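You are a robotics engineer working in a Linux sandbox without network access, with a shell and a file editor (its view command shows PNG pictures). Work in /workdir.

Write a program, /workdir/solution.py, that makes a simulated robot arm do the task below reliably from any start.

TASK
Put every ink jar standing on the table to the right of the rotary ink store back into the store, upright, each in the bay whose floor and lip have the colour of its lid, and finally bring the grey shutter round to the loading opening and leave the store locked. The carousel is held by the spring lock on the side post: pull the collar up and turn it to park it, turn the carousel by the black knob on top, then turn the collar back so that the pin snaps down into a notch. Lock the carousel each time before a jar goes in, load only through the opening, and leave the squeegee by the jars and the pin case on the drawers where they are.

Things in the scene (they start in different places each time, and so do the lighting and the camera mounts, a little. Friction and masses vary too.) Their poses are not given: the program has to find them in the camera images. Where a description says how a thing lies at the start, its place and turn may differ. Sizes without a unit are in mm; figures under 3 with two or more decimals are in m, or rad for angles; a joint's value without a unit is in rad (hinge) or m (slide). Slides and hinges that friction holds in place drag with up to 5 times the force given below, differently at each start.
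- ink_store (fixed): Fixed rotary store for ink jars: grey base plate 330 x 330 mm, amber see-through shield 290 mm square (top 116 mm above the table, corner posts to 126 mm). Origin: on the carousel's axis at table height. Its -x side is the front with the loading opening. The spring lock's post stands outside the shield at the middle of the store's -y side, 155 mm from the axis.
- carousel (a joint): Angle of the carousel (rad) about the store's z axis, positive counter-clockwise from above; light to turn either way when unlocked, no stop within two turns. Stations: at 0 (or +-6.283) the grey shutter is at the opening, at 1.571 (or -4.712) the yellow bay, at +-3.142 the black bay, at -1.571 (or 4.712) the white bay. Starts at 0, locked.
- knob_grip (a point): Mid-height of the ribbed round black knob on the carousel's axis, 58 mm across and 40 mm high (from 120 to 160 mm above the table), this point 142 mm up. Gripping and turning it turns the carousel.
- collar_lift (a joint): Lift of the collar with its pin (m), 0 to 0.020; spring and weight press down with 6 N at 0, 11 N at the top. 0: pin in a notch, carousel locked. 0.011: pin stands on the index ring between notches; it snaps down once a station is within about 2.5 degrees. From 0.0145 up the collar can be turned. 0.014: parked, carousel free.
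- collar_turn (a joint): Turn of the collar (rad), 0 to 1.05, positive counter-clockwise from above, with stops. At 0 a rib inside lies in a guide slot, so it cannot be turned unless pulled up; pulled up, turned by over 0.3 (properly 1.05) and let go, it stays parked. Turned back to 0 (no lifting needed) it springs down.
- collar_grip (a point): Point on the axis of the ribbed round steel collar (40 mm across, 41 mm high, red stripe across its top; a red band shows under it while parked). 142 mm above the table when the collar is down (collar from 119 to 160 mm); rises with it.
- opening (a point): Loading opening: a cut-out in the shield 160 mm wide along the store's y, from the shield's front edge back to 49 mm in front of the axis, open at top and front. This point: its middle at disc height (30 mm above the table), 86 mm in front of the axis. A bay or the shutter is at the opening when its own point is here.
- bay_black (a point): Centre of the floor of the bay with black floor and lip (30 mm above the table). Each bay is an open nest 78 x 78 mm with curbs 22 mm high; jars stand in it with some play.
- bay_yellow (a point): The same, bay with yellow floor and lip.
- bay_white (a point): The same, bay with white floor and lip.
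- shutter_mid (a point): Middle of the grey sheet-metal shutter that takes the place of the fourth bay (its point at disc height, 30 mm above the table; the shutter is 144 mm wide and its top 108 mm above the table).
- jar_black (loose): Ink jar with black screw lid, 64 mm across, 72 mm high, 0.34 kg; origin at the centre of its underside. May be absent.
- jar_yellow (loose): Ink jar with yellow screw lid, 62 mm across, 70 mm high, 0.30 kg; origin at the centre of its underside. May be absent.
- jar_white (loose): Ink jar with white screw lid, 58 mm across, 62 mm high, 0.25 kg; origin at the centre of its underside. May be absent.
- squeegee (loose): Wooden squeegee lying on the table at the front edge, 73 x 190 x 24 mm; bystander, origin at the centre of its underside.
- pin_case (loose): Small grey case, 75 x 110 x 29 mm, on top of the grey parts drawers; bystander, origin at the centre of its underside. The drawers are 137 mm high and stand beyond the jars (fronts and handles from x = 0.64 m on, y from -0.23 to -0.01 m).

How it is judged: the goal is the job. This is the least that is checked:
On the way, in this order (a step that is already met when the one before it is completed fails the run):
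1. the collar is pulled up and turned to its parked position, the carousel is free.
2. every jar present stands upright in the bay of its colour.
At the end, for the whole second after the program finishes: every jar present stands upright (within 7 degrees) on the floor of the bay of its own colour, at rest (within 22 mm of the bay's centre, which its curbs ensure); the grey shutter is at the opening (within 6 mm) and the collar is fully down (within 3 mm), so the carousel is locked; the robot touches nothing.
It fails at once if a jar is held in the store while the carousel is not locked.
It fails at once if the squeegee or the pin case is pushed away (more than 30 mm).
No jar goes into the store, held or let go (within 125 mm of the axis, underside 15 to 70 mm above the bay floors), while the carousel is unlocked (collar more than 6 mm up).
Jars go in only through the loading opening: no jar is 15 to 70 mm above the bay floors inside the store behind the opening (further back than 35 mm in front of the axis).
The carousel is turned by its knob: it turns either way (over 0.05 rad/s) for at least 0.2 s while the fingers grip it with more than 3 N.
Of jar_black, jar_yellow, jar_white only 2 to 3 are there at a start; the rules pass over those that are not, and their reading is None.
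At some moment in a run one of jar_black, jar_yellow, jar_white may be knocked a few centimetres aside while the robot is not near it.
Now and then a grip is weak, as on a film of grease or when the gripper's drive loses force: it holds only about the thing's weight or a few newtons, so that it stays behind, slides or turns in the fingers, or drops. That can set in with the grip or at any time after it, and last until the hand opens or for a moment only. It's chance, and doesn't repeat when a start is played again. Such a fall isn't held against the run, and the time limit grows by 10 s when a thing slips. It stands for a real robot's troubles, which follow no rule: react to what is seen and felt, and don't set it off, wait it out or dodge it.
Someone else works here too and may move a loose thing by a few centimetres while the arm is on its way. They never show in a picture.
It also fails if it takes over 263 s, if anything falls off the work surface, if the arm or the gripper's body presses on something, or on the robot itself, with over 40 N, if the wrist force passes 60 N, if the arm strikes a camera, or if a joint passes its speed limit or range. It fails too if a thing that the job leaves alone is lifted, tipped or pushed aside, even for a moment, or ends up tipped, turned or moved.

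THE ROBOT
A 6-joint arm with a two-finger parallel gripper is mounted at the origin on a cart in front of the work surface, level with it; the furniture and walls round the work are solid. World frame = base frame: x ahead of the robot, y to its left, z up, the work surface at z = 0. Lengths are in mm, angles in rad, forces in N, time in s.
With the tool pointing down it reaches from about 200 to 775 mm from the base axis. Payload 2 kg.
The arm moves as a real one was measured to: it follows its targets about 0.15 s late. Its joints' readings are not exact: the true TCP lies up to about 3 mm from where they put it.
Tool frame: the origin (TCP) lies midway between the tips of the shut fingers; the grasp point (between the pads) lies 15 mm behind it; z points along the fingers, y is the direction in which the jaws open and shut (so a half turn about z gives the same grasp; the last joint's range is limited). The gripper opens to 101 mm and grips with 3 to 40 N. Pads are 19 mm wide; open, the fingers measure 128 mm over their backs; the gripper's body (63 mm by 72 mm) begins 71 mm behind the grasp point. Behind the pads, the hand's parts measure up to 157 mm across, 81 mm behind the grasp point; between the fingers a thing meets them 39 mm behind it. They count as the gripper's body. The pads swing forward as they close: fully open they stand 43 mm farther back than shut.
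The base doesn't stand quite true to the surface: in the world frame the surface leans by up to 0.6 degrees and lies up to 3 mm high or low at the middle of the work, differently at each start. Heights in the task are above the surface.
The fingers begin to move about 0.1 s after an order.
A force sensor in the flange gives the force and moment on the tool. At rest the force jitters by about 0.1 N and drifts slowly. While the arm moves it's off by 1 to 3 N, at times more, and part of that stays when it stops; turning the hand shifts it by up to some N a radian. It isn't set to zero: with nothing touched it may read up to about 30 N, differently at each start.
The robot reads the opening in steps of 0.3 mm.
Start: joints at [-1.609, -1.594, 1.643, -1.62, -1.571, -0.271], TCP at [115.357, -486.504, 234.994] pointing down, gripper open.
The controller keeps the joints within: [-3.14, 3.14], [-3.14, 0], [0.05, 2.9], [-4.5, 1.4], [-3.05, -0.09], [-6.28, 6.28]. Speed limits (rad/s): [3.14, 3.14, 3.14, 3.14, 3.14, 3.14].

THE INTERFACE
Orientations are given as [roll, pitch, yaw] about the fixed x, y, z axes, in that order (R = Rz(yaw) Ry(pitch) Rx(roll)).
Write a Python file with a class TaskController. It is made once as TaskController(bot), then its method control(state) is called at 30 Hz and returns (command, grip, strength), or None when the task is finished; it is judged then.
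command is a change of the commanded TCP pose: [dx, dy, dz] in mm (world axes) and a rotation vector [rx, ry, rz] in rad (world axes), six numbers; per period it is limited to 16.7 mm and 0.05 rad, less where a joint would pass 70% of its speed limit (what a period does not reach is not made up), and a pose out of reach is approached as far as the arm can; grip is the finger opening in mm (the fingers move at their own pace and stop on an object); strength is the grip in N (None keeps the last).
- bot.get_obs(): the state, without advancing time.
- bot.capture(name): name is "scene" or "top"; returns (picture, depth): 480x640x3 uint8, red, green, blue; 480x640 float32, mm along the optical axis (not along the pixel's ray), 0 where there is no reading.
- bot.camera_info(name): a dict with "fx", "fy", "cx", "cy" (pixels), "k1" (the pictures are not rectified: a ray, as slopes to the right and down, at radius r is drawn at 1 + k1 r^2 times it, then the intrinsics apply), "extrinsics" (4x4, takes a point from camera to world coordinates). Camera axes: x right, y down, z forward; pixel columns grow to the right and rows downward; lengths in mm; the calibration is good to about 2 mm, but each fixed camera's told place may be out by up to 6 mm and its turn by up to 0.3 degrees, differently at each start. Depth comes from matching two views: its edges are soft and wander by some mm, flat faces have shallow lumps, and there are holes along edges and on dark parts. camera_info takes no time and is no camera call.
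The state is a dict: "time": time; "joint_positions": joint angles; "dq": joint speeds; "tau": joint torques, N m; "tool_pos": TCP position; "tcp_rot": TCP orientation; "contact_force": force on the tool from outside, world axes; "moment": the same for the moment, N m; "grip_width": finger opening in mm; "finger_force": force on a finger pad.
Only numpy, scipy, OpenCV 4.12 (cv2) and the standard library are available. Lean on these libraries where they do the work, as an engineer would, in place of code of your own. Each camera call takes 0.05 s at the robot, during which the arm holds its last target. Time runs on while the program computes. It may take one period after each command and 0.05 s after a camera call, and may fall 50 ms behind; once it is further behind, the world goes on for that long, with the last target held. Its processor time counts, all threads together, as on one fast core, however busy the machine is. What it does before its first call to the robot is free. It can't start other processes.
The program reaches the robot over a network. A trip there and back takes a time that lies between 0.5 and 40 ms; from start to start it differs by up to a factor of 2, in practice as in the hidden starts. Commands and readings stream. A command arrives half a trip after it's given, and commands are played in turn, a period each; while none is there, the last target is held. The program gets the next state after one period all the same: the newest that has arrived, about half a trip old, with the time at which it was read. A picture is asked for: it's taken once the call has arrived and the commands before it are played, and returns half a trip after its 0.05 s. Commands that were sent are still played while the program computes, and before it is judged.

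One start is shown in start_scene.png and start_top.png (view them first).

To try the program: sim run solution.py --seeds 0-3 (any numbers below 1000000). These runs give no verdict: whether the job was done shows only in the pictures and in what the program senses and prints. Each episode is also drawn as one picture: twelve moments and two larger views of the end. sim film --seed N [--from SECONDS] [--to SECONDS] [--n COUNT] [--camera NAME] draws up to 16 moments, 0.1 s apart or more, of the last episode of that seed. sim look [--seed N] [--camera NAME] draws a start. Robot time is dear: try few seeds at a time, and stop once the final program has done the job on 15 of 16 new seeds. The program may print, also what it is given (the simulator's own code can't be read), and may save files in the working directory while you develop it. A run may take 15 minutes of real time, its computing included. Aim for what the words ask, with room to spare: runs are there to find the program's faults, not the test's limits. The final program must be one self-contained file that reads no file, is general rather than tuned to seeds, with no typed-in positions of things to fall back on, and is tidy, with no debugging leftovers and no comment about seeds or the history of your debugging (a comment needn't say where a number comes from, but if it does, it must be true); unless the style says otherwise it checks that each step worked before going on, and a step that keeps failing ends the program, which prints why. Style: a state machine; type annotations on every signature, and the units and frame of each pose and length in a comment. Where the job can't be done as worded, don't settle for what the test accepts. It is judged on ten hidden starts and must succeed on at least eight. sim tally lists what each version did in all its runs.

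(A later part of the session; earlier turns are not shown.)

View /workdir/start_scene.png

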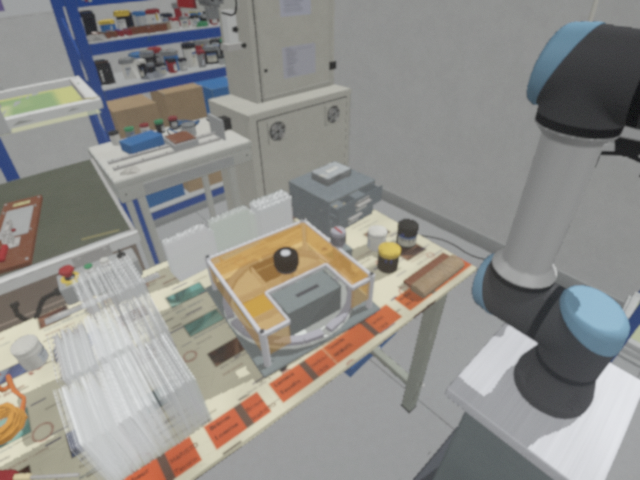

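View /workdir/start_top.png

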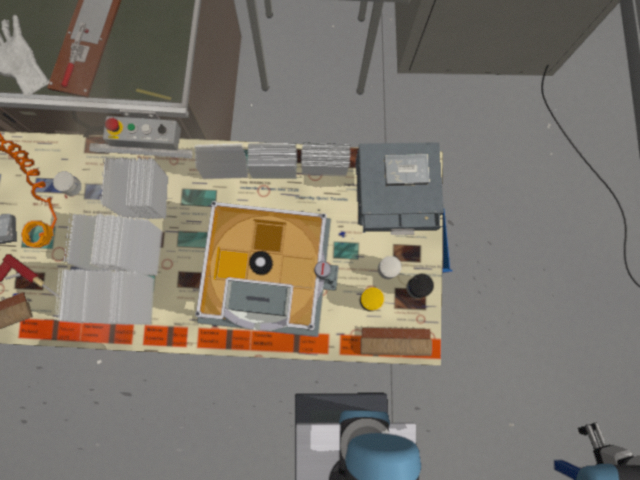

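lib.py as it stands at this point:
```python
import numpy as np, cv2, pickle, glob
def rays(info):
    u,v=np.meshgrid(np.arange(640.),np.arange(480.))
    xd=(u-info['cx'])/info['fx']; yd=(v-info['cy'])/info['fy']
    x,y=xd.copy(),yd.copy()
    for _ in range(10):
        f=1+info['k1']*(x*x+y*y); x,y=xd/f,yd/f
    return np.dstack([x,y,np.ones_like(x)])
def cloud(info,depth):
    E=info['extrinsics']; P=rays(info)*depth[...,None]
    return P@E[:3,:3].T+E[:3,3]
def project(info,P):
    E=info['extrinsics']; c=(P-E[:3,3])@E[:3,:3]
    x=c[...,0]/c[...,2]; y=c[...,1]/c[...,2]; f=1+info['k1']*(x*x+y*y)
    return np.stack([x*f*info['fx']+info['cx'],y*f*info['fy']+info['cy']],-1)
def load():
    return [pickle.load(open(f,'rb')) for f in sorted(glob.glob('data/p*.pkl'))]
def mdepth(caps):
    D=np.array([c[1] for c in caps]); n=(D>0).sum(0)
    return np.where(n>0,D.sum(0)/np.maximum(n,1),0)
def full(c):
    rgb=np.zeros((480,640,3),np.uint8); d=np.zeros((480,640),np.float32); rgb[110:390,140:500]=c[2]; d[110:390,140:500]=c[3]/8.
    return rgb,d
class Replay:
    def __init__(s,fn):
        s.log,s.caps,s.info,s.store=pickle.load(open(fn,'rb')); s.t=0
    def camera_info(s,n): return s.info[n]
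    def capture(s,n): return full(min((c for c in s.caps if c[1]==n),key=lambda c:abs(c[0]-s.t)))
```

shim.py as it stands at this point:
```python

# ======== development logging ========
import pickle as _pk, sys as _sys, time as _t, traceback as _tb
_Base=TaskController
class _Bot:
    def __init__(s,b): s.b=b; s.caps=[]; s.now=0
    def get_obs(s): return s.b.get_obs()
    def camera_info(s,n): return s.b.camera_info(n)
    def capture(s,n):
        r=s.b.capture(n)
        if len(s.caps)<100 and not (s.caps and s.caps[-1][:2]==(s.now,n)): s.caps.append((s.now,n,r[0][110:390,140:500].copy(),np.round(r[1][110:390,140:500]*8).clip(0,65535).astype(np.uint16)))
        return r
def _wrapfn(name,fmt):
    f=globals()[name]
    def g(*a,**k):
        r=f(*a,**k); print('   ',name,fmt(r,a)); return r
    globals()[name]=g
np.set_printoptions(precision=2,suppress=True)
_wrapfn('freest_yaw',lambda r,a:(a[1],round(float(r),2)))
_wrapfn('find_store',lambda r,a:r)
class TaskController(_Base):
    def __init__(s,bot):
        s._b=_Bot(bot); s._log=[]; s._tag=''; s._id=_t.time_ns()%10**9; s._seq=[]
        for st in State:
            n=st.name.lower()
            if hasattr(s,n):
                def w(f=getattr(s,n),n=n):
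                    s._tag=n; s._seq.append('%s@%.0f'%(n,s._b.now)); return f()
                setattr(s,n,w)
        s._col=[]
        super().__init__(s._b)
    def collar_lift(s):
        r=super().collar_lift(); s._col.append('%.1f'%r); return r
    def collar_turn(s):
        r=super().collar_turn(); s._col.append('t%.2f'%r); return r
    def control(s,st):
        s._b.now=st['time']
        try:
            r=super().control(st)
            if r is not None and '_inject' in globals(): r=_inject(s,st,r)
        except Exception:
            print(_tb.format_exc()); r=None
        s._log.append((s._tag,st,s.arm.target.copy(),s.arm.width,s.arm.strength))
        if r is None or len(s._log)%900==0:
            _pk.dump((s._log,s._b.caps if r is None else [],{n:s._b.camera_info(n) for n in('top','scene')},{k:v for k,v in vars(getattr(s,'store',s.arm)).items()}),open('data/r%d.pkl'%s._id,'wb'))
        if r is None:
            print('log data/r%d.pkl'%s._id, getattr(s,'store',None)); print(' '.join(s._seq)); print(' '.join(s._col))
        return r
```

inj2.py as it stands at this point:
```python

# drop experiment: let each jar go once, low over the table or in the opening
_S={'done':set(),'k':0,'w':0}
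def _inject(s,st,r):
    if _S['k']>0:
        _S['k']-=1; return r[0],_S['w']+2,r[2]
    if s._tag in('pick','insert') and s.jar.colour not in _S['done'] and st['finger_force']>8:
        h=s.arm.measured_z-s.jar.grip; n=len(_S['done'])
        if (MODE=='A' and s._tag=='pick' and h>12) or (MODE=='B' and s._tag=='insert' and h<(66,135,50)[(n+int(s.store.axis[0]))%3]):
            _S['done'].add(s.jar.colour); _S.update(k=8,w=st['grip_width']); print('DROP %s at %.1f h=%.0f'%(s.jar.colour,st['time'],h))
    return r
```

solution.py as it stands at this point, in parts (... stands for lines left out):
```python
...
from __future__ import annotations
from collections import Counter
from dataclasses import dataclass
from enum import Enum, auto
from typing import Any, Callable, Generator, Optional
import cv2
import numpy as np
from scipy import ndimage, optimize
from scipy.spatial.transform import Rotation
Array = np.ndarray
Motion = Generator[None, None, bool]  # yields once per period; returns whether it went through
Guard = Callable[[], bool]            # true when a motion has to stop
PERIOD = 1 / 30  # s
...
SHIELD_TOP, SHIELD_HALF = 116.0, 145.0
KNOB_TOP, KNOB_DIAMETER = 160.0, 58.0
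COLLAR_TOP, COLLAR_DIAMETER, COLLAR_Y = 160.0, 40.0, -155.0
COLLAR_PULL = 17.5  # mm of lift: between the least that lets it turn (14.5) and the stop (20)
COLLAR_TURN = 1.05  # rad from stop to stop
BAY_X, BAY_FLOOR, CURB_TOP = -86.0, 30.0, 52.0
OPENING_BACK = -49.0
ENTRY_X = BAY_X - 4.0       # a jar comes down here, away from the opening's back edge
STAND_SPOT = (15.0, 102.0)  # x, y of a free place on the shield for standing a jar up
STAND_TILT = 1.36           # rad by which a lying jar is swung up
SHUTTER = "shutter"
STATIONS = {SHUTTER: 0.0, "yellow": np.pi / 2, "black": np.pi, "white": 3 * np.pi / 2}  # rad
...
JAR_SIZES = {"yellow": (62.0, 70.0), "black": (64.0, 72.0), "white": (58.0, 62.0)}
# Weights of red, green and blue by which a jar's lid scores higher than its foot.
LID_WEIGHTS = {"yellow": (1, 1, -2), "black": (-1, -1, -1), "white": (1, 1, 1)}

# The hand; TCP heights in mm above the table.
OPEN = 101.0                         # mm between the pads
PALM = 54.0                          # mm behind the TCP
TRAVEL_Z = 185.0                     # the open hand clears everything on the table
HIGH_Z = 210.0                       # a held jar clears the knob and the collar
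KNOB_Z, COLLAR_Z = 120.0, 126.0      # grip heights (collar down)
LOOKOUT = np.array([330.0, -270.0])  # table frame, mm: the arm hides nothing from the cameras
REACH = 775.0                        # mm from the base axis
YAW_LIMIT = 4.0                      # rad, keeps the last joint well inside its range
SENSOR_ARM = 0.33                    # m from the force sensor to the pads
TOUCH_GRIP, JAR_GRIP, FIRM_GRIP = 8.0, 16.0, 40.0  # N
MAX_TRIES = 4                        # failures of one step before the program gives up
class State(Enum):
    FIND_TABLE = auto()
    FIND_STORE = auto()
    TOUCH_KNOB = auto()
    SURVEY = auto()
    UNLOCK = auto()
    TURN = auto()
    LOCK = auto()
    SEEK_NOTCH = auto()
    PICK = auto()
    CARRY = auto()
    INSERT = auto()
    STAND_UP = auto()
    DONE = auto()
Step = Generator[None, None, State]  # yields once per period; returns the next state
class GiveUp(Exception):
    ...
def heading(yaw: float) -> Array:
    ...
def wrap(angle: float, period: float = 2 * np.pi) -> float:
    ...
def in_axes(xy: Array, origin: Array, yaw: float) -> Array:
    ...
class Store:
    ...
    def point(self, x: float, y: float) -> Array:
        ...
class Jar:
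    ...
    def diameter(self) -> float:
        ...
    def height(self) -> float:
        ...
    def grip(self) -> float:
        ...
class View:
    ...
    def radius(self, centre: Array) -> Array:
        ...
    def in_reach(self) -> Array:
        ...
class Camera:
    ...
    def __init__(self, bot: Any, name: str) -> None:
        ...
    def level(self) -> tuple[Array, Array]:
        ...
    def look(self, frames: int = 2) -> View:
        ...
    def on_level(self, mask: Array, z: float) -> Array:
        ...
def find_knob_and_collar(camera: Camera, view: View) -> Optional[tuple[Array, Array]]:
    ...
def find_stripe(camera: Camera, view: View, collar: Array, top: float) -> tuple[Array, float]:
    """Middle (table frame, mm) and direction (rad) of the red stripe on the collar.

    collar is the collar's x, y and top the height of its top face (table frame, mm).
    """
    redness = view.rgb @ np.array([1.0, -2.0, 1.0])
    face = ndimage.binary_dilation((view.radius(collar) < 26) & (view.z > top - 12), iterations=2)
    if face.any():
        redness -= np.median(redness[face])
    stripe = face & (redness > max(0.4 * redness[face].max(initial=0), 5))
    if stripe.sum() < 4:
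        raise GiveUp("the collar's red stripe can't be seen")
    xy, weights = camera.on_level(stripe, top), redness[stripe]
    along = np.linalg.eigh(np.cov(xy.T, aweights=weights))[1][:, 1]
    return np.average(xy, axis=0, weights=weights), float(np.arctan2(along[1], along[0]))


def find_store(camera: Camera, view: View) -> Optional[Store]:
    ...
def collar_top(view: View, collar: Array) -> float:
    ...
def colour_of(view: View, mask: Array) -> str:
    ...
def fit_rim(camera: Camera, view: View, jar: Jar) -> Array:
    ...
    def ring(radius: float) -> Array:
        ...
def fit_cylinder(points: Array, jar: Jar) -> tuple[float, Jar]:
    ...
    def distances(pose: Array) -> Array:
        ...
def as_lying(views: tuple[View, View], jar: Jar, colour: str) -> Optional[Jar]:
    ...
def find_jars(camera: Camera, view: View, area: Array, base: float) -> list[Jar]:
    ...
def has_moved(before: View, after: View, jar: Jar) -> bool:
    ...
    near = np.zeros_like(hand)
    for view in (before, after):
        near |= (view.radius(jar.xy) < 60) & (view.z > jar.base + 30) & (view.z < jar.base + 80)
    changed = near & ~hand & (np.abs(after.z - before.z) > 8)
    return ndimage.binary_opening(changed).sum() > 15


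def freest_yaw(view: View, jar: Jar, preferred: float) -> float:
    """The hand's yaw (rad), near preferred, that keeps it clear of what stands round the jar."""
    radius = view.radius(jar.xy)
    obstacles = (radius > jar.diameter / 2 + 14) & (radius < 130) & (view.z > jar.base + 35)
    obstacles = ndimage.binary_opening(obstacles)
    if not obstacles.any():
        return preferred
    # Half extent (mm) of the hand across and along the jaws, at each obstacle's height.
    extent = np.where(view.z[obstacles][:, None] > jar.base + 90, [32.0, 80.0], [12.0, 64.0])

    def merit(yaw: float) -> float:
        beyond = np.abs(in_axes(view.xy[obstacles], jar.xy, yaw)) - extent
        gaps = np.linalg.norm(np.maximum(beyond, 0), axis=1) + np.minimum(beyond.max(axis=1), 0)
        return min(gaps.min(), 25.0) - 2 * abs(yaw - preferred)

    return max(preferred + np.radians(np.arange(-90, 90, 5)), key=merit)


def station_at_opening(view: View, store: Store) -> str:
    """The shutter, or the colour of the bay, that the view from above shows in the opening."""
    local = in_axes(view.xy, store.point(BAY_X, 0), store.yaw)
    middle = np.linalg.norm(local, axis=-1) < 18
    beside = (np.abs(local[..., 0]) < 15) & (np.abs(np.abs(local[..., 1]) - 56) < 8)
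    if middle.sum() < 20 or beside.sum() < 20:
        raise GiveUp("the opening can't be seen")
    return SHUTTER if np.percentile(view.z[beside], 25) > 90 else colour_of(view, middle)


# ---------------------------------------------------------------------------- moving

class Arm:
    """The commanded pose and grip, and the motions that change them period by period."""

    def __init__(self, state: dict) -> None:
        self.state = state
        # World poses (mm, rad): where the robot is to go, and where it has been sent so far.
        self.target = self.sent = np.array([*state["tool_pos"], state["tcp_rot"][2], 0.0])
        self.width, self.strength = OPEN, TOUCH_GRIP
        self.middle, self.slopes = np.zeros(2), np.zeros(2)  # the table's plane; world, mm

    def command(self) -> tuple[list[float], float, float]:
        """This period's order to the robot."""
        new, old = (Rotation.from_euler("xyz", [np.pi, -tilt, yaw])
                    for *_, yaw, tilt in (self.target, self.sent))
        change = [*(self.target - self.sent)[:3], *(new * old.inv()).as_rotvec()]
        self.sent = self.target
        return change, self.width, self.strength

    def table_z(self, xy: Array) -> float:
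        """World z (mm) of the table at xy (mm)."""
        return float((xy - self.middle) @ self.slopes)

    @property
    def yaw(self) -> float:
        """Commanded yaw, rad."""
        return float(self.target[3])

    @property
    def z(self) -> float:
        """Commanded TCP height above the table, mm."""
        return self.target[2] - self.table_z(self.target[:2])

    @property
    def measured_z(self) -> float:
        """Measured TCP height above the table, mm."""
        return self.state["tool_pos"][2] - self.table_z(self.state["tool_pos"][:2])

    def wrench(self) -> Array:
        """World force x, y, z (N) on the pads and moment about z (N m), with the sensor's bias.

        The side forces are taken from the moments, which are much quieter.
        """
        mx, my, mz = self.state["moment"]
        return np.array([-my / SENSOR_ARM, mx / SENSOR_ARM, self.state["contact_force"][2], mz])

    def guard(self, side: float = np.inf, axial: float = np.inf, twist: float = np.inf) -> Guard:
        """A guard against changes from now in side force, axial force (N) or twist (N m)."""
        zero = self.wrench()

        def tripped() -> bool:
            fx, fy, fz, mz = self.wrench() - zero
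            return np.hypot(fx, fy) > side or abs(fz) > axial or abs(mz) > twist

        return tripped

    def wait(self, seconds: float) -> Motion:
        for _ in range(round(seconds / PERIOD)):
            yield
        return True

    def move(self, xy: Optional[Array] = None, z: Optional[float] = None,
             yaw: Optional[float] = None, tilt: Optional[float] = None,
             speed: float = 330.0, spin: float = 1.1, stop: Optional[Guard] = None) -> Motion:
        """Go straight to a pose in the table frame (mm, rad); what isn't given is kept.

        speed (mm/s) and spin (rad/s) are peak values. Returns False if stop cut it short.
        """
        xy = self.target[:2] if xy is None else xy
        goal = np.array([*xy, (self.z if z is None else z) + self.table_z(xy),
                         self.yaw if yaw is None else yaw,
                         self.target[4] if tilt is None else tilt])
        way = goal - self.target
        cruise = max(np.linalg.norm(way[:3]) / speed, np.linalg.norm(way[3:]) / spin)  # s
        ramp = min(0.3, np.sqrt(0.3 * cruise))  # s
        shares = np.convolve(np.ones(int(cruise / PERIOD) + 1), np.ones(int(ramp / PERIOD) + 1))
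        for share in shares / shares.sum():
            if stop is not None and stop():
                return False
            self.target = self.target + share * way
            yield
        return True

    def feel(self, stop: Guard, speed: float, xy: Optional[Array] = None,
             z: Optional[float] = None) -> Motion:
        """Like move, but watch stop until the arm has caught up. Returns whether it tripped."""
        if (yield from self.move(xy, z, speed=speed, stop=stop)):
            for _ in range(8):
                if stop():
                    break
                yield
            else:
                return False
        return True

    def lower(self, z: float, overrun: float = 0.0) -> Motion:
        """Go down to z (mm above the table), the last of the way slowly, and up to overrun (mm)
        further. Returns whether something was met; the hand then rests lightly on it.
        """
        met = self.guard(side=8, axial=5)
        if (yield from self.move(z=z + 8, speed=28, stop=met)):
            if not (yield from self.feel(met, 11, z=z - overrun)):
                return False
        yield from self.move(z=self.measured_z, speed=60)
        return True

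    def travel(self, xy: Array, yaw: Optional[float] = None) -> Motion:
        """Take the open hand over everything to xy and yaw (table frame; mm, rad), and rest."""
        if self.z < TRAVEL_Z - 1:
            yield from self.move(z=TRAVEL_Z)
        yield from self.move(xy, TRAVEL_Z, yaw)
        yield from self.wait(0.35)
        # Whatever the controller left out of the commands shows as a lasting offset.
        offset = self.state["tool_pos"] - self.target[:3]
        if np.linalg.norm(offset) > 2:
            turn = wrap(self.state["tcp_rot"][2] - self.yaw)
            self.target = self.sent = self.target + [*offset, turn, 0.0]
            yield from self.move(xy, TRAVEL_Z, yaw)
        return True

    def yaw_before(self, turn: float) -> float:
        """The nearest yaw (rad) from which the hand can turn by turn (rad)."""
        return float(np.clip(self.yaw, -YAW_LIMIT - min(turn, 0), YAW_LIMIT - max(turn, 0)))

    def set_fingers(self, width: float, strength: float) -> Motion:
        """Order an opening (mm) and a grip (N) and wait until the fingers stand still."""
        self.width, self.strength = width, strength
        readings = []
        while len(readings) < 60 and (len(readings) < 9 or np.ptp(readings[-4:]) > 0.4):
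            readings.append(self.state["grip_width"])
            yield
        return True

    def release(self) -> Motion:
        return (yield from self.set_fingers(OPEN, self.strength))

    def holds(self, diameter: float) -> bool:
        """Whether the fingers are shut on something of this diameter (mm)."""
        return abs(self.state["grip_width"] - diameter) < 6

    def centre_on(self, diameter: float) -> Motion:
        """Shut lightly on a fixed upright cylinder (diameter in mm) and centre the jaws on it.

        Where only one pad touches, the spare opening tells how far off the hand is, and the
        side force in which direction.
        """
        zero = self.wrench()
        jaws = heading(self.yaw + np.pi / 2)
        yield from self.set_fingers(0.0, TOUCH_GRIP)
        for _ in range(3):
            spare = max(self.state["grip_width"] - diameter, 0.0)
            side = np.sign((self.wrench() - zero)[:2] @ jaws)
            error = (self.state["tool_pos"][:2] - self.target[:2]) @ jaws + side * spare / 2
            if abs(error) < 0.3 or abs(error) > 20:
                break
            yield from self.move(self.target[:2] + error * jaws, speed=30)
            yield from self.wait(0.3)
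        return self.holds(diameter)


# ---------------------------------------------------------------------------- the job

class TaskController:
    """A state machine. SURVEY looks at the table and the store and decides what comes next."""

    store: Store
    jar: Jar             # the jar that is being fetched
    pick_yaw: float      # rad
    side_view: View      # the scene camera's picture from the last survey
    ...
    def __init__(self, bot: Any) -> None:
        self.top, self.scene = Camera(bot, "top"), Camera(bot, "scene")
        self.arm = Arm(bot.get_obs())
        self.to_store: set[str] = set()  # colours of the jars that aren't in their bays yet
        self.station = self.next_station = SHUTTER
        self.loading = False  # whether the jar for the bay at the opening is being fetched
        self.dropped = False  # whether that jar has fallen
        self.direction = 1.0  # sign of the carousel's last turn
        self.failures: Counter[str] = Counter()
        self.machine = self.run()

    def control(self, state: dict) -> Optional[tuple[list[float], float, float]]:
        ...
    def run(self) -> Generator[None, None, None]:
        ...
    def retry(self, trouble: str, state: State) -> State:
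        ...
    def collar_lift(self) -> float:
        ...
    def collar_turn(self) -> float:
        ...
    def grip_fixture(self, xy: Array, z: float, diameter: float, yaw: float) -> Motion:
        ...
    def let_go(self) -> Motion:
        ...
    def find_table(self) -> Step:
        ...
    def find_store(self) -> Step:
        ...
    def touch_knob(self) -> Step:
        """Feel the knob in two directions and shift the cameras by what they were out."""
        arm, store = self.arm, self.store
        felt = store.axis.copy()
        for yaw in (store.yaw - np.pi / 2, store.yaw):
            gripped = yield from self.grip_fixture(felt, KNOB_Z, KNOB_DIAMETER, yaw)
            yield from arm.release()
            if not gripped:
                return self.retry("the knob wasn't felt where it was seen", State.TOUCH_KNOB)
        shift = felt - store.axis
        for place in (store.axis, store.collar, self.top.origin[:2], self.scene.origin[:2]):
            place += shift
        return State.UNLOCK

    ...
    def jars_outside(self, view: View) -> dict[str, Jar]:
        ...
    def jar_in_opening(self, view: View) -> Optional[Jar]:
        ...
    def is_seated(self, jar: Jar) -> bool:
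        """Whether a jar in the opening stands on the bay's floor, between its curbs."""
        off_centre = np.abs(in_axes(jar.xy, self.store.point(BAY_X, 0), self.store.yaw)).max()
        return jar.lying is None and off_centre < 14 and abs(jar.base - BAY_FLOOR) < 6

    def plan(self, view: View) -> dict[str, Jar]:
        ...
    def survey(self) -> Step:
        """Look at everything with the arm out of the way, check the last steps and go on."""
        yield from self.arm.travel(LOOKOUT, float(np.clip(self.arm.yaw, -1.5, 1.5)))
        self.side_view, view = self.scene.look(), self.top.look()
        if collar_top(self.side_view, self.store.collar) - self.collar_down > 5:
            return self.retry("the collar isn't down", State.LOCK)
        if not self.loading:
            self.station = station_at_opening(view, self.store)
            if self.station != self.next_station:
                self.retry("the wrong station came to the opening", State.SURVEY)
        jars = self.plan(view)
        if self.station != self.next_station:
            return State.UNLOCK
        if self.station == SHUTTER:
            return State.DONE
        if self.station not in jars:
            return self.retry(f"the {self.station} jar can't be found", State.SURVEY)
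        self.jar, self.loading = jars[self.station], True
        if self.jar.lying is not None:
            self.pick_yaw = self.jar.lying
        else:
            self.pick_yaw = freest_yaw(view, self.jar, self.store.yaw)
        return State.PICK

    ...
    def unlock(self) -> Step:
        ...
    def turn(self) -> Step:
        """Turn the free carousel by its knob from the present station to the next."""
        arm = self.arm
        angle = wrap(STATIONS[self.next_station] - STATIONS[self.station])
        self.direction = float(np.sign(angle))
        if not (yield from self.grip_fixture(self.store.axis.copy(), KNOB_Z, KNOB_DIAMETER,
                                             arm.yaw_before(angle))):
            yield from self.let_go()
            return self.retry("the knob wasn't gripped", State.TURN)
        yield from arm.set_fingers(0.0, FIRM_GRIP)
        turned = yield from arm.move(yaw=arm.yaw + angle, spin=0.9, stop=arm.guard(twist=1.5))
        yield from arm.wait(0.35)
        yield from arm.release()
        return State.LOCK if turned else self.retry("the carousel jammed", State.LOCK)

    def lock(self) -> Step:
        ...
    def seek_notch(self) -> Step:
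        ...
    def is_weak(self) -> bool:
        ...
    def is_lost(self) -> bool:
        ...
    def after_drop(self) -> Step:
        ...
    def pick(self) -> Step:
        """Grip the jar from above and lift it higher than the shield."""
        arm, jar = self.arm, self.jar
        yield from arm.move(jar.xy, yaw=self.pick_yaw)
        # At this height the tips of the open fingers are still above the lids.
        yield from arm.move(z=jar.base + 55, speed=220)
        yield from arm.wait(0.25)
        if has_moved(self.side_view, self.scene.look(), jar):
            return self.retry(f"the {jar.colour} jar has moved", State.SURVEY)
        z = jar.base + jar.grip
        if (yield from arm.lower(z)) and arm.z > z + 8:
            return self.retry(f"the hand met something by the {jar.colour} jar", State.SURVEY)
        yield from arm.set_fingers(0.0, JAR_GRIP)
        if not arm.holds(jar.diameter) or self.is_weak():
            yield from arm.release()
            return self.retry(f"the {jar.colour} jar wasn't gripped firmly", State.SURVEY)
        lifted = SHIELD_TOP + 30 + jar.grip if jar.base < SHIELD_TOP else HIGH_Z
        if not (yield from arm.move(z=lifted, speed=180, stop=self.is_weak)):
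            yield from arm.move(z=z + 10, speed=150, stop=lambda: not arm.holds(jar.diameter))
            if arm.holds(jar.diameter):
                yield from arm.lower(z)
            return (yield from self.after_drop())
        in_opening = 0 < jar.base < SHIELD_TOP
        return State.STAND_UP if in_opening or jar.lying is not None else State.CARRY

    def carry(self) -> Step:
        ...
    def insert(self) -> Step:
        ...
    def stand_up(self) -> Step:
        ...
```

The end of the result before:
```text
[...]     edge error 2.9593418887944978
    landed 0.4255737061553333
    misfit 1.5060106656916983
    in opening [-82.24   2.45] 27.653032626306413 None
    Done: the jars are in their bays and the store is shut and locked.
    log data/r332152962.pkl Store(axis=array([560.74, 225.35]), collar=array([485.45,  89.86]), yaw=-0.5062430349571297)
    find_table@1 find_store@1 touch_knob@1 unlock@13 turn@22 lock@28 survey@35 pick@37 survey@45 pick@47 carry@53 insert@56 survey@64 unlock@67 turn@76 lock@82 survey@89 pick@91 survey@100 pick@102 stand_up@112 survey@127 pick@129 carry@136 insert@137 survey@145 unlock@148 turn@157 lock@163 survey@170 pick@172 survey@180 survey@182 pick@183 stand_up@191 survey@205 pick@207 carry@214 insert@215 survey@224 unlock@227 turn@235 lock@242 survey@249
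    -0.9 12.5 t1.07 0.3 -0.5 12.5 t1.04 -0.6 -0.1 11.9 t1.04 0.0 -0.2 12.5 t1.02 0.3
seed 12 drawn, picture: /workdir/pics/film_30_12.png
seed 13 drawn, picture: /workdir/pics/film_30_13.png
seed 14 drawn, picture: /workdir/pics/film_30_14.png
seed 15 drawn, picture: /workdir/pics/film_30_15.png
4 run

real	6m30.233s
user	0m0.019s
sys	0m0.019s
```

```bash
cd /workdir; ls -lat data | head -6; cat > v12.py <<'E'
from lib import *
import solution as S
b=Replay('data/r300017528.pkl'); st=b.store
c=S.Camera(b,'top'); c.level(); s0=S.find_store(c,c.look(1))
sc=S.Camera(b,"scene"); sc.level(); sv=sc.look(1); f=(sv.radius(s0.collar)<55)&(sv.z>152); sc.origin[:2]+=s0.collar-np.median(sv.xy[f],axis=0)
T=[]
for t in(21,99.5,105.5,111.2):
    b.t=t; v=sc.look(1); face=(v.radius(s0.collar)<26)&(v.z>160); r,cc=np.array(np.nonzero(face)).mean(1).astype(int); sl=np.s_[r-25:r+20,cc-22:cc+22]
    red=v.rgb@np.array([1,-2,1.])
    T.append(np.vstack([cv2.resize(x,None,fx=9,fy=9,interpolation=cv2.INTER_NEAREST) for x in(v.rgb[sl][...,::-1].astype(np.uint8),np.dstack([np.clip(red[sl]*5,0,255)]*2+[face[sl]*120]).astype(np.uint8))]))
cv2.imwrite('o1.png',np.hstack(T))
E
python3 v12.py; sim film --seed 13 --from 112.6 --to 113.9 --n 4;  sim film --seed 14 --from 131.2 --to 132.5 --n 4
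```

View /workdir/o1.png

View /workdir/pics/film_30_13.png

View /workdir/pics/film_30_14.png

```text
total 516300
-rw-r--r-- 1 agent agent 29986207 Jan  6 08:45 r332152962.pkl
-rw-r--r-- 1 agent agent 16697744 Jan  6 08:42 r300017528.pkl
-rw-r--r-- 1 agent agent  2149292 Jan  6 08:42 r305570039.pkl
-rw-r--r-- 1 agent agent  1611990 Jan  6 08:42 r427277783.pkl
drwxr-xr-x 2 agent agent     4096 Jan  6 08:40 .
picture: /workdir/pics/part_1_13.png
picture: /workdir/pics/part_2_14.png
```

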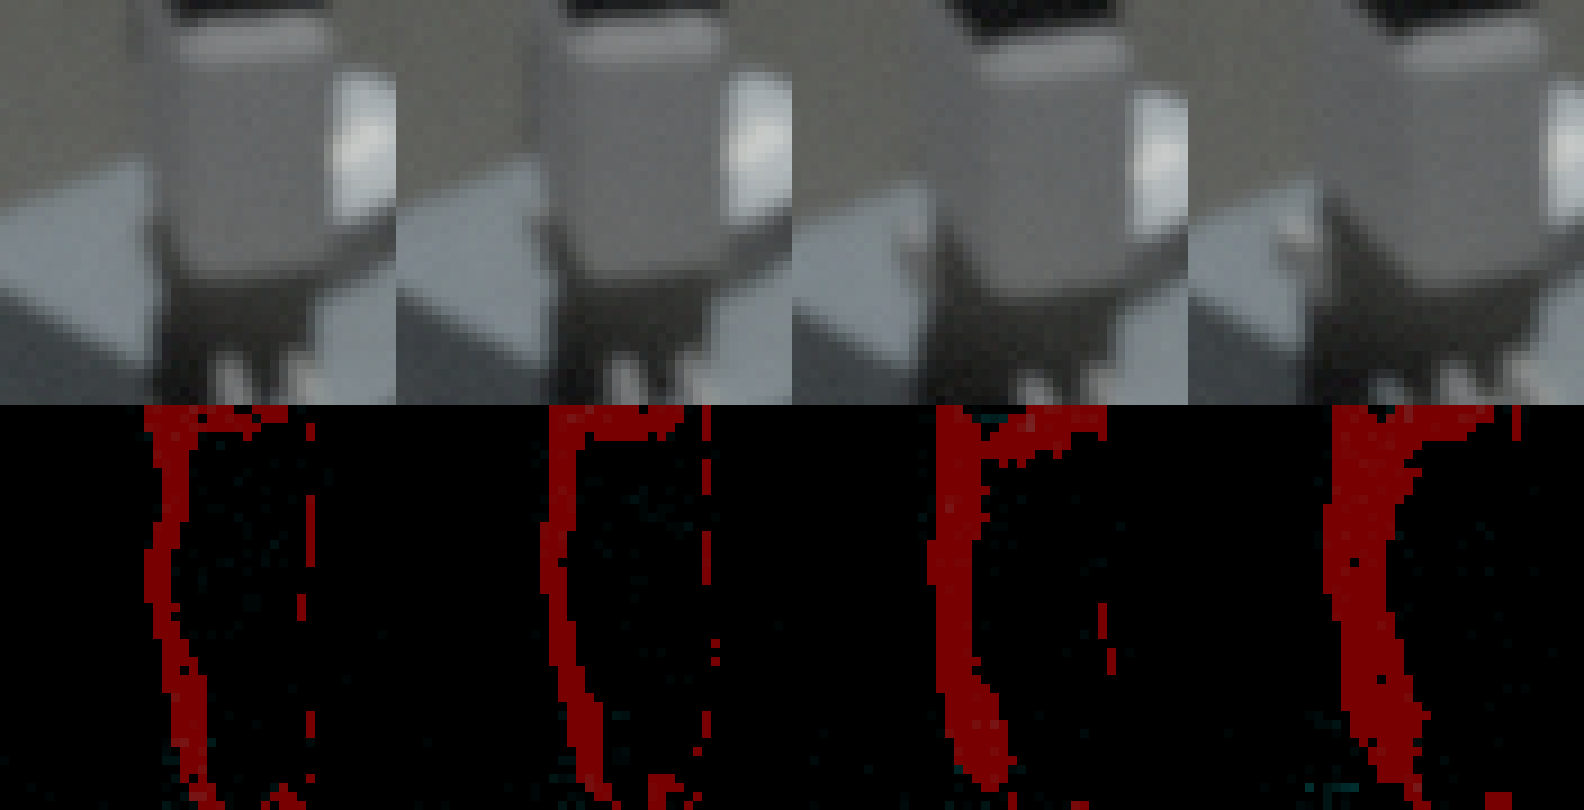

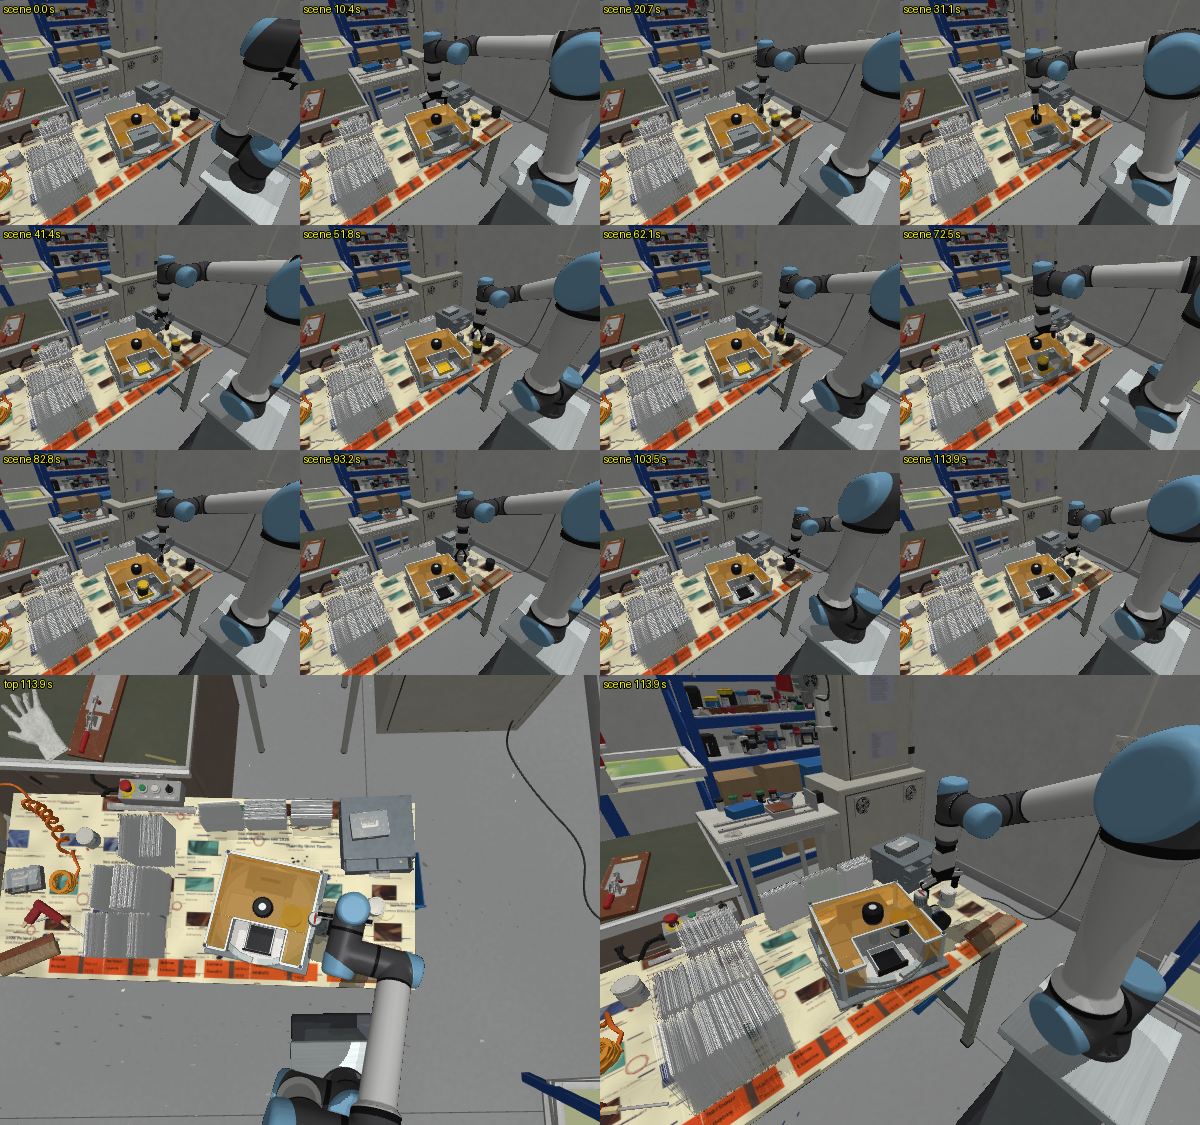

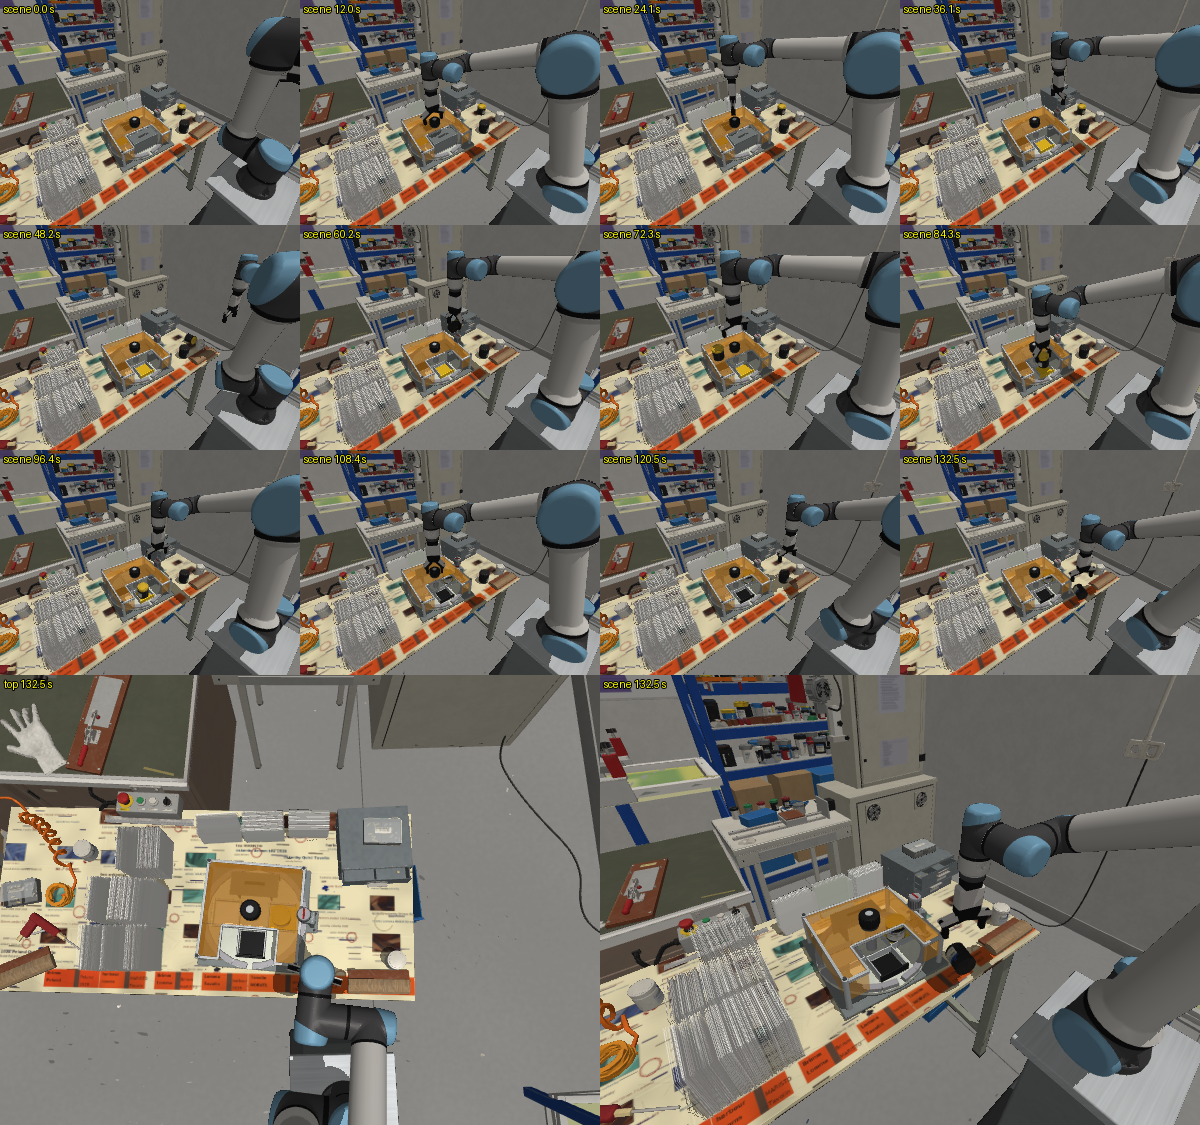

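```bash
cd /workdir; python3 - <<'E'
s=open('solution.py').read()
def rep(a,b):
    global s
    assert s.count(a)==1,a
    s=s.replace(a,b)
def between(a,b,new):
    global s
    i=s.index(a); j=s.index(b,i) if b else len(s)
    s=s[:i]+new+s[j:]
rep('''    face = ndimage.binary_dilation((view.radius(collar) < 26) & (view.z > top - 12), iterations=2)
''','''    face = (view.radius(collar) < 26) & (np.abs(view.z - top) < 12)
    face = ndimage.binary_dilation(face, iterations=2)
''')
rep("TRAVEL_Z = 185.0 ","TRAVEL_Z = 195.0 ")
between("def freest_yaw","def station_at_opening",'''def freest_yaw(view: View, jar: Jar, preferred: float, spread: float) -> tuple[float, float]:
    """The hand's best yaw within spread of preferred (rad) for gripping the jar, and the room
    (mm) that it then has from whatever stands round the jar.
    """
    radius = view.radius(jar.xy)
    own = jar.diameter / 2 + (14 if jar.lying is None else 22)
    obstacles = ndimage.binary_opening((radius > own) & (radius < 130) & (view.z > jar.base + 35))
    # Half extent (mm) of the open hand across and along the jaws, at each obstacle's height.
    tall = view.z[obstacles] > jar.base + jar.grip + 62
    extent = np.where(tall[:, None], [32.0, 80.0], [12.0, 64.0])

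    def room(yaw: float) -> float:
        beyond = np.abs(in_axes(view.xy[obstacles], jar.xy, yaw)) - extent
        gaps = np.linalg.norm(np.maximum(beyond, 0), axis=1) + np.minimum(beyond.max(axis=1), 0)
        return float(gaps.min(initial=25.0))

    best = max(preferred + np.linspace(-spread, spread, 37),
               key=lambda yaw: room(yaw) - 2 * abs(yaw - preferred))
    return best, room(best)


''')
between("        if self.jar.lying is not None:\n            self.pick_yaw","        return State.PICK",'''        yaws = (self.store.yaw, np.pi / 2) if self.jar.lying is None else (self.jar.lying, 0.25)
        self.pick_yaw, self.room = freest_yaw(view, self.jar, *yaws)
''')
rep("    pick_yaw: float      # rad\n","    pick_yaw: float      # the hand's yaw for gripping it; table frame, rad\n    room: float          # round the open hand there, mm\n")
rep('''        yield from arm.move(z=jar.base + 55, speed=220)
        yield from arm.wait(0.25)
        if has_moved(self.side_view, self.scene.look(), jar):
''','''        if self.room > 3:
            yield from arm.move(z=jar.base + 55, speed=220)
            yield from arm.wait(0.25)
        else:
            yield from arm.move(z=max(jar.base + 55, COLLAR_TOP - 25), speed=220)
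            yield from arm.wait(0.3)
            if (yield from arm.feel(arm.guard(side=8, axial=5), 25, z=jar.base + 55)):
                return self.retry(f"the hand has no room by the {jar.colour} jar", State.SURVEY)
        if has_moved(self.side_view, self.scene.look(), jar):
''')
rep('''        return jar.lying is None and off_centre < 14 and abs(jar.base - BAY_FLOOR) < 6
''','''        # Leaning on a curb raises the middle of the lid by only some 7 mm.
        highest = BAY_FLOOR + (5 if self.dropped else 10)
        return jar.lying is None and off_centre < 14 and BAY_FLOOR - 10 < jar.base < highest
''')
rep('''        yield from arm.release()
        return State.SURVEY

    def stand_up''','''        self.dropped |= arm.z > BAY_FLOOR + jar.grip + 8  # it slid, or stands on something
        yield from arm.release()
        return State.SURVEY

    def stand_up''')
rep("# whether that jar has fallen","# whether that jar may have fallen over")
open('solution.py','w').write(s)
s=open('shim.py').read()
rep("round(float(r),2))","np.round(r,2))")
open('shim.py','w').write(s)
E
cat > inj3.py <<'E'

# fault experiment: odd starts drop jars in the opening; even ones let collar and knob slip
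_S={'done':set(),'k':0,'w':0,'n':Counter(),'tag':None,'y0':None}
def _inject(s,st,r):
    if not hasattr(s,'store'): return r
    _S.setdefault('mode',sorted(MODES.items(),key=lambda m:abs(m[0]-s.store.yaw))[0][1])
    if _S['k']>0:
        _S['k']-=1; return r[0],_S['w']+2,r[2]
    if _S['mode'][0]=='B':
        if s._tag=='insert' and s.jar.colour not in _S['done'] and st['finger_force']>8:
            h=s.arm.measured_z-s.jar.grip; n=len(_S['done'])
            if h<_S['mode'][1][n]:
                _S['done'].add(s.jar.colour); _S.update(k=6,w=st['grip_width']); print('DROP %s at %.1f h=%.0f'%(s.jar.colour,st['time'],h))
        return r
    key=(s._tag,sum(q.startswith(s._tag+'@') for q in s._seq))
    if key in _S['mode'][1] and s.arm.width==0 and s.arm.strength>10:
        if _S['tag']!=key: _S.update(tag=key,y0=s.arm.yaw,w=st['grip_width']); print('SLIP',key)
        if abs(s.arm.yaw-_S['y0'])>=_S['mode'][1][key]: return r[0],_S['w']+3,r[2]
    return r
MODES={0.0:('C',{('unlock',1):0.35,('turn',1):1.2,('lock',2):0.6,('turn',3):0.0}), -0.24:('C',{('unlock',1):0.0,('turn',1):1.62,('turn',2):0.5,('lock',3):1.0}), -0.1:('B',(66,140,50)), -0.5:('B',(90,66,135))}
E
cat solution.py shim.py inj3.py > dev.py; time sim run dev.py --seeds 12-15 | grep -v misfit
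```

```text
seed 12: ran (95.03 s, 0.28 s of it while the program computed)
  peaks (forces smoothed over 0.04 s; joint_speed as a share of its limit): {'wrist_N': 14.82, 'joint_speed': 0.35}; upsets: ['jar_black knocked at 14.6 s']
  printed:
        find_store Store(axis=array([557.69, 292.51]), collar=array([557.97, 137.63]), yaw=0.0017913284364208526)
    SLIP ('unlock', 1)
    21.5 s: the collar didn't park
    SLIP ('turn', 1)
    42.5 s: the pin stands on the index ring
    50.6 s: no notch was found
    SLIP ('lock', 2)
    56.0 s: the pin stands on the index ring
    62.7 s: no notch was found
    68.2 s: the pin stands on the index ring
    74.9 s: no notch was found
    80.4 s: the pin stands on the index ring
    87.8 s: no notch was found
    Giving up in LOCK: the pin stands on the index ring, 5 times
    log data/r943850262.pkl Store(axis=array([555.24, 288.59]), collar=array([555.83, 133.78]), yaw=0.0017913284364208526)
    find_table@0 find_store@0 touch_knob@0 unlock@13 unlock@21 turn@29 lock@35 seek_notch@42 lock@51 seek_notch@56 lock@63 seek_notch@68 lock@75 seek_notch@80 lock@88
    0.2 12.2 t0.25 13.7 12.9 t1.04 10.2 t-0.06 9.2 10.1 t-0.04 9.2 10.5 t-0.04 10.8 9.9 t-0.07 9.8 10.3 t-0.06
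seed 13: ran (139.47 s, 0.76 s of it while the program computed)
  peaks (forces smoothed over 0.04 s; joint_speed as a share of its limit): {'wrist_N': 14.69, 'joint_speed': 0.43}; upsets: ['jar_black was moved 32 mm at 2.5 s', 'jar_black knocked at 46.8 s']
  printed:
        find_store Store(axis=array([557.17, 230.21]), collar=array([520.16,  78.97]), yaw=-0.24001685093180294)
    SLIP ('unlock', 1)
    21.5 s: the collar didn't park
    SLIP ('turn', 1)
        freest_yaw (Jar(colour='yellow', xy=array([474.9 , -36.52]), base=0.0, lying=None), array([-1.2, 25. ]))
    edge error 1.43740011217767
    landed -0.049660690360298076
    in opening [-85.66  -0.04] 31.015829247177294 None
    SLIP ('turn', 2)
    88.9 s: the pin stands on the index ring
    96.2 s: no notch was found
    SLIP ('lock', 3)
    101.7 s: the pin stands on the index ring
    108.2 s: no notch was found
    113.7 s: the pin stands on the index ring
    120.1 s: no notch was found
    125.7 s: the pin stands on the index ring
    132.1 s: no notch was found
    Giving up in LOCK: the pin stands on the index ring, 5 times
    log data/r891856128.pkl Store(axis=array([551.24, 227.55]), collar=array([514.24,  77.31]), yaw=-0.24001685093180294)
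    find_table@0 find_store@0 touch_knob@0 unlock@13 unlock@22 turn@29 lock@35 survey@43 pick@45 carry@53 insert@56 survey@63 unlock@66 turn@75 lock@82 seek_notch@89 lock@96 seek_notch@102 lock@108 seek_notch@114 lock@120 seek_notch@126 lock@132
    0.9 0.7 -0.5 12.7 t0.90 -0.4 0.4 12.7 t0.98 9.3 t-0.07 10.4 9.6 t-0.07 9.1 10.1 t-0.04 8.4 9.6 t-0.07 10.3 9.9 t-0.04
seed 14: ran (165.61 s, 1.72 s of it while the program computed)
  peaks (forces smoothed over 0.04 s; joint_speed as a share of its limit): {'wrist_N': 37.47, 'joint_speed': 0.5}; upsets: ['jar_white knocked at 46.0 s']
  printed:
        find_store Store(axis=array([572.15, 265.5 ]), collar=array([556.23, 111.02]), yaw=-0.1026912817383266)
        freest_yaw (Jar(colour='yellow', xy=array([ 584.66, -164.19]), base=0.0, lying=None), array([ 0.07, 25.  ]))
    DROP yellow at 49.8 h=66
    edge error -9.55573120596543
    52.1 s: the yellow jar slipped out
    in opening [-92.27   4.  ] 29.547569049280355 None
        freest_yaw (Jar(colour='black', xy=array([442.72, -24.27]), base=0.0, lying=None), array([-0.1, 25. ]))
    DROP black at 89.5 h=139
    91.0 s: the black jar slipped out
    in opening [-86.23 -11.89] 27.744166499685207 None
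        freest_yaw (Jar(colour='white', xy=array([ 426.64, -172.  ]), base=0.0, lying=None), array([-0.1 , 24.55]))
    edge error 3.4421958504637615
    DROP white at 134.7 h=49
    landed 12.95986301214431
    in opening [-89.14  -0.82] 27.802127284896414 None
    Done: the jars are in their bays and the store is shut and locked.
    log data/r742971306.pkl Store(axis=array([573.3 , 258.52]), collar=array([557.16, 103.74]), yaw=-0.1026912817383266)
    find_table@0 find_store@0 touch_knob@0 unlock@13 turn@22 lock@28 survey@36 pick@38 carry@45 insert@48 survey@52 unlock@55 turn@64 lock@71 survey@78 pick@80 carry@87 insert@89 survey@91 unlock@94 turn@103 lock@110 survey@117 pick@119 carry@127 insert@129 survey@136 unlock@139 turn@148 lock@155 survey@162
    0.3 13.2 t1.04 -0.0 0.2 13.8 t1.04 0.9 0.5 12.8 t1.04 0.5 0.5 13.5 t1.03 0.9
seed 15: ran (201.27 s, 2.84 s of it while the program computed)
  peaks (forces smoothed over 0.04 s; joint_speed as a share of its limit): {'wrist_N': 34.86, 'joint_speed': 0.51}; upsets: ['jar_white knocked at 32.9 s']
  printed:
        find_store Store(axis=array([560.64, 228.63]), collar=array([485.54,  93.41]), yaw=-0.5069838469429985)
        freest_yaw (Jar(colour='yellow', xy=array([ 445.28, -205.44]), base=0.0, lying=None), array([-0.16, 25.  ]))
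    DROP yellow at 48.0 h=90
    54.2 s: the yellow jar slipped out
    in opening [-89.35  -0.5 ] 29.74685206166987 None
        freest_yaw (Jar(colour='black', xy=array([441.82, -13.56]), base=0.0, lying=None), array([-1.38, 25.  ]))
    DROP black at 94.3 h=65
    edge error -8.609596741282687
    96.7 s: the black jar slipped out
    in opening [-101.73   -5.61] 30.031860922600572 None
        freest_yaw (Jar(colour='black', xy=array([469.08, 269.83]), base=np.float64(30.031860922600572), lying=None), array([-0.77,  6.81]))
    stood -3.1661298244335114
    113.8 s: the black jar had to be stood up
        freest_yaw (Jar(colour='black', xy=array([628.96, 302.57]), base=116.0, lying=None), array([-0.07, 25.  ]))
    edge error 0.16719140783330033
    landed 0.5113812732820691
    in opening [-84.6  -0.2] 28.743265120669776 None
        freest_yaw (Jar(colour='white', xy=array([ 574.72, -149.63]), base=0.0, lying=None), array([-0.16, 25.  ]))
    DROP white at 170.2 h=133
    171.8 s: the white jar slipped out
    in opening [-97.08 -11.28] 29.227500242359156 None
    Done: the jars are in their bays and the store is shut and locked.
    log data/r710843726.pkl Store(axis=array([560.74, 225.34]), collar=array([485.38,  89.96]), yaw=-0.5069838469429985)
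    find_table@0 find_store@0 touch_knob@0 unlock@13 turn@21 lock@28 survey@35 pick@37 carry@44 insert@47 survey@54 unlock@57 turn@66 lock@73 survey@80 pick@82 carry@90 insert@92 survey@97 pick@100 stand_up@107 survey@114 pick@116 carry@123 insert@124 survey@132 unlock@135 turn@144 lock@151 survey@158 pick@160 carry@167 insert@170 survey@172 unlock@175 turn@184 lock@191 survey@198
    1.1 12.8 t1.03 0.7 -0.0 12.6 t1.03 0.6 0.1 13.8 t1.03 0.5 0.2 13.1 t1.04 0.9
seed 12 drawn, picture: /workdir/pics/film_34_12.png
seed 13 drawn, picture: /workdir/pics/film_34_13.png
seed 14 drawn, picture: /workdir/pics/film_34_14.png
seed 15 drawn, picture: /workdir/pics/film_34_15.png
4 run

real	5m15.653s
user	0m0.045s
sys	0m0.008s
```

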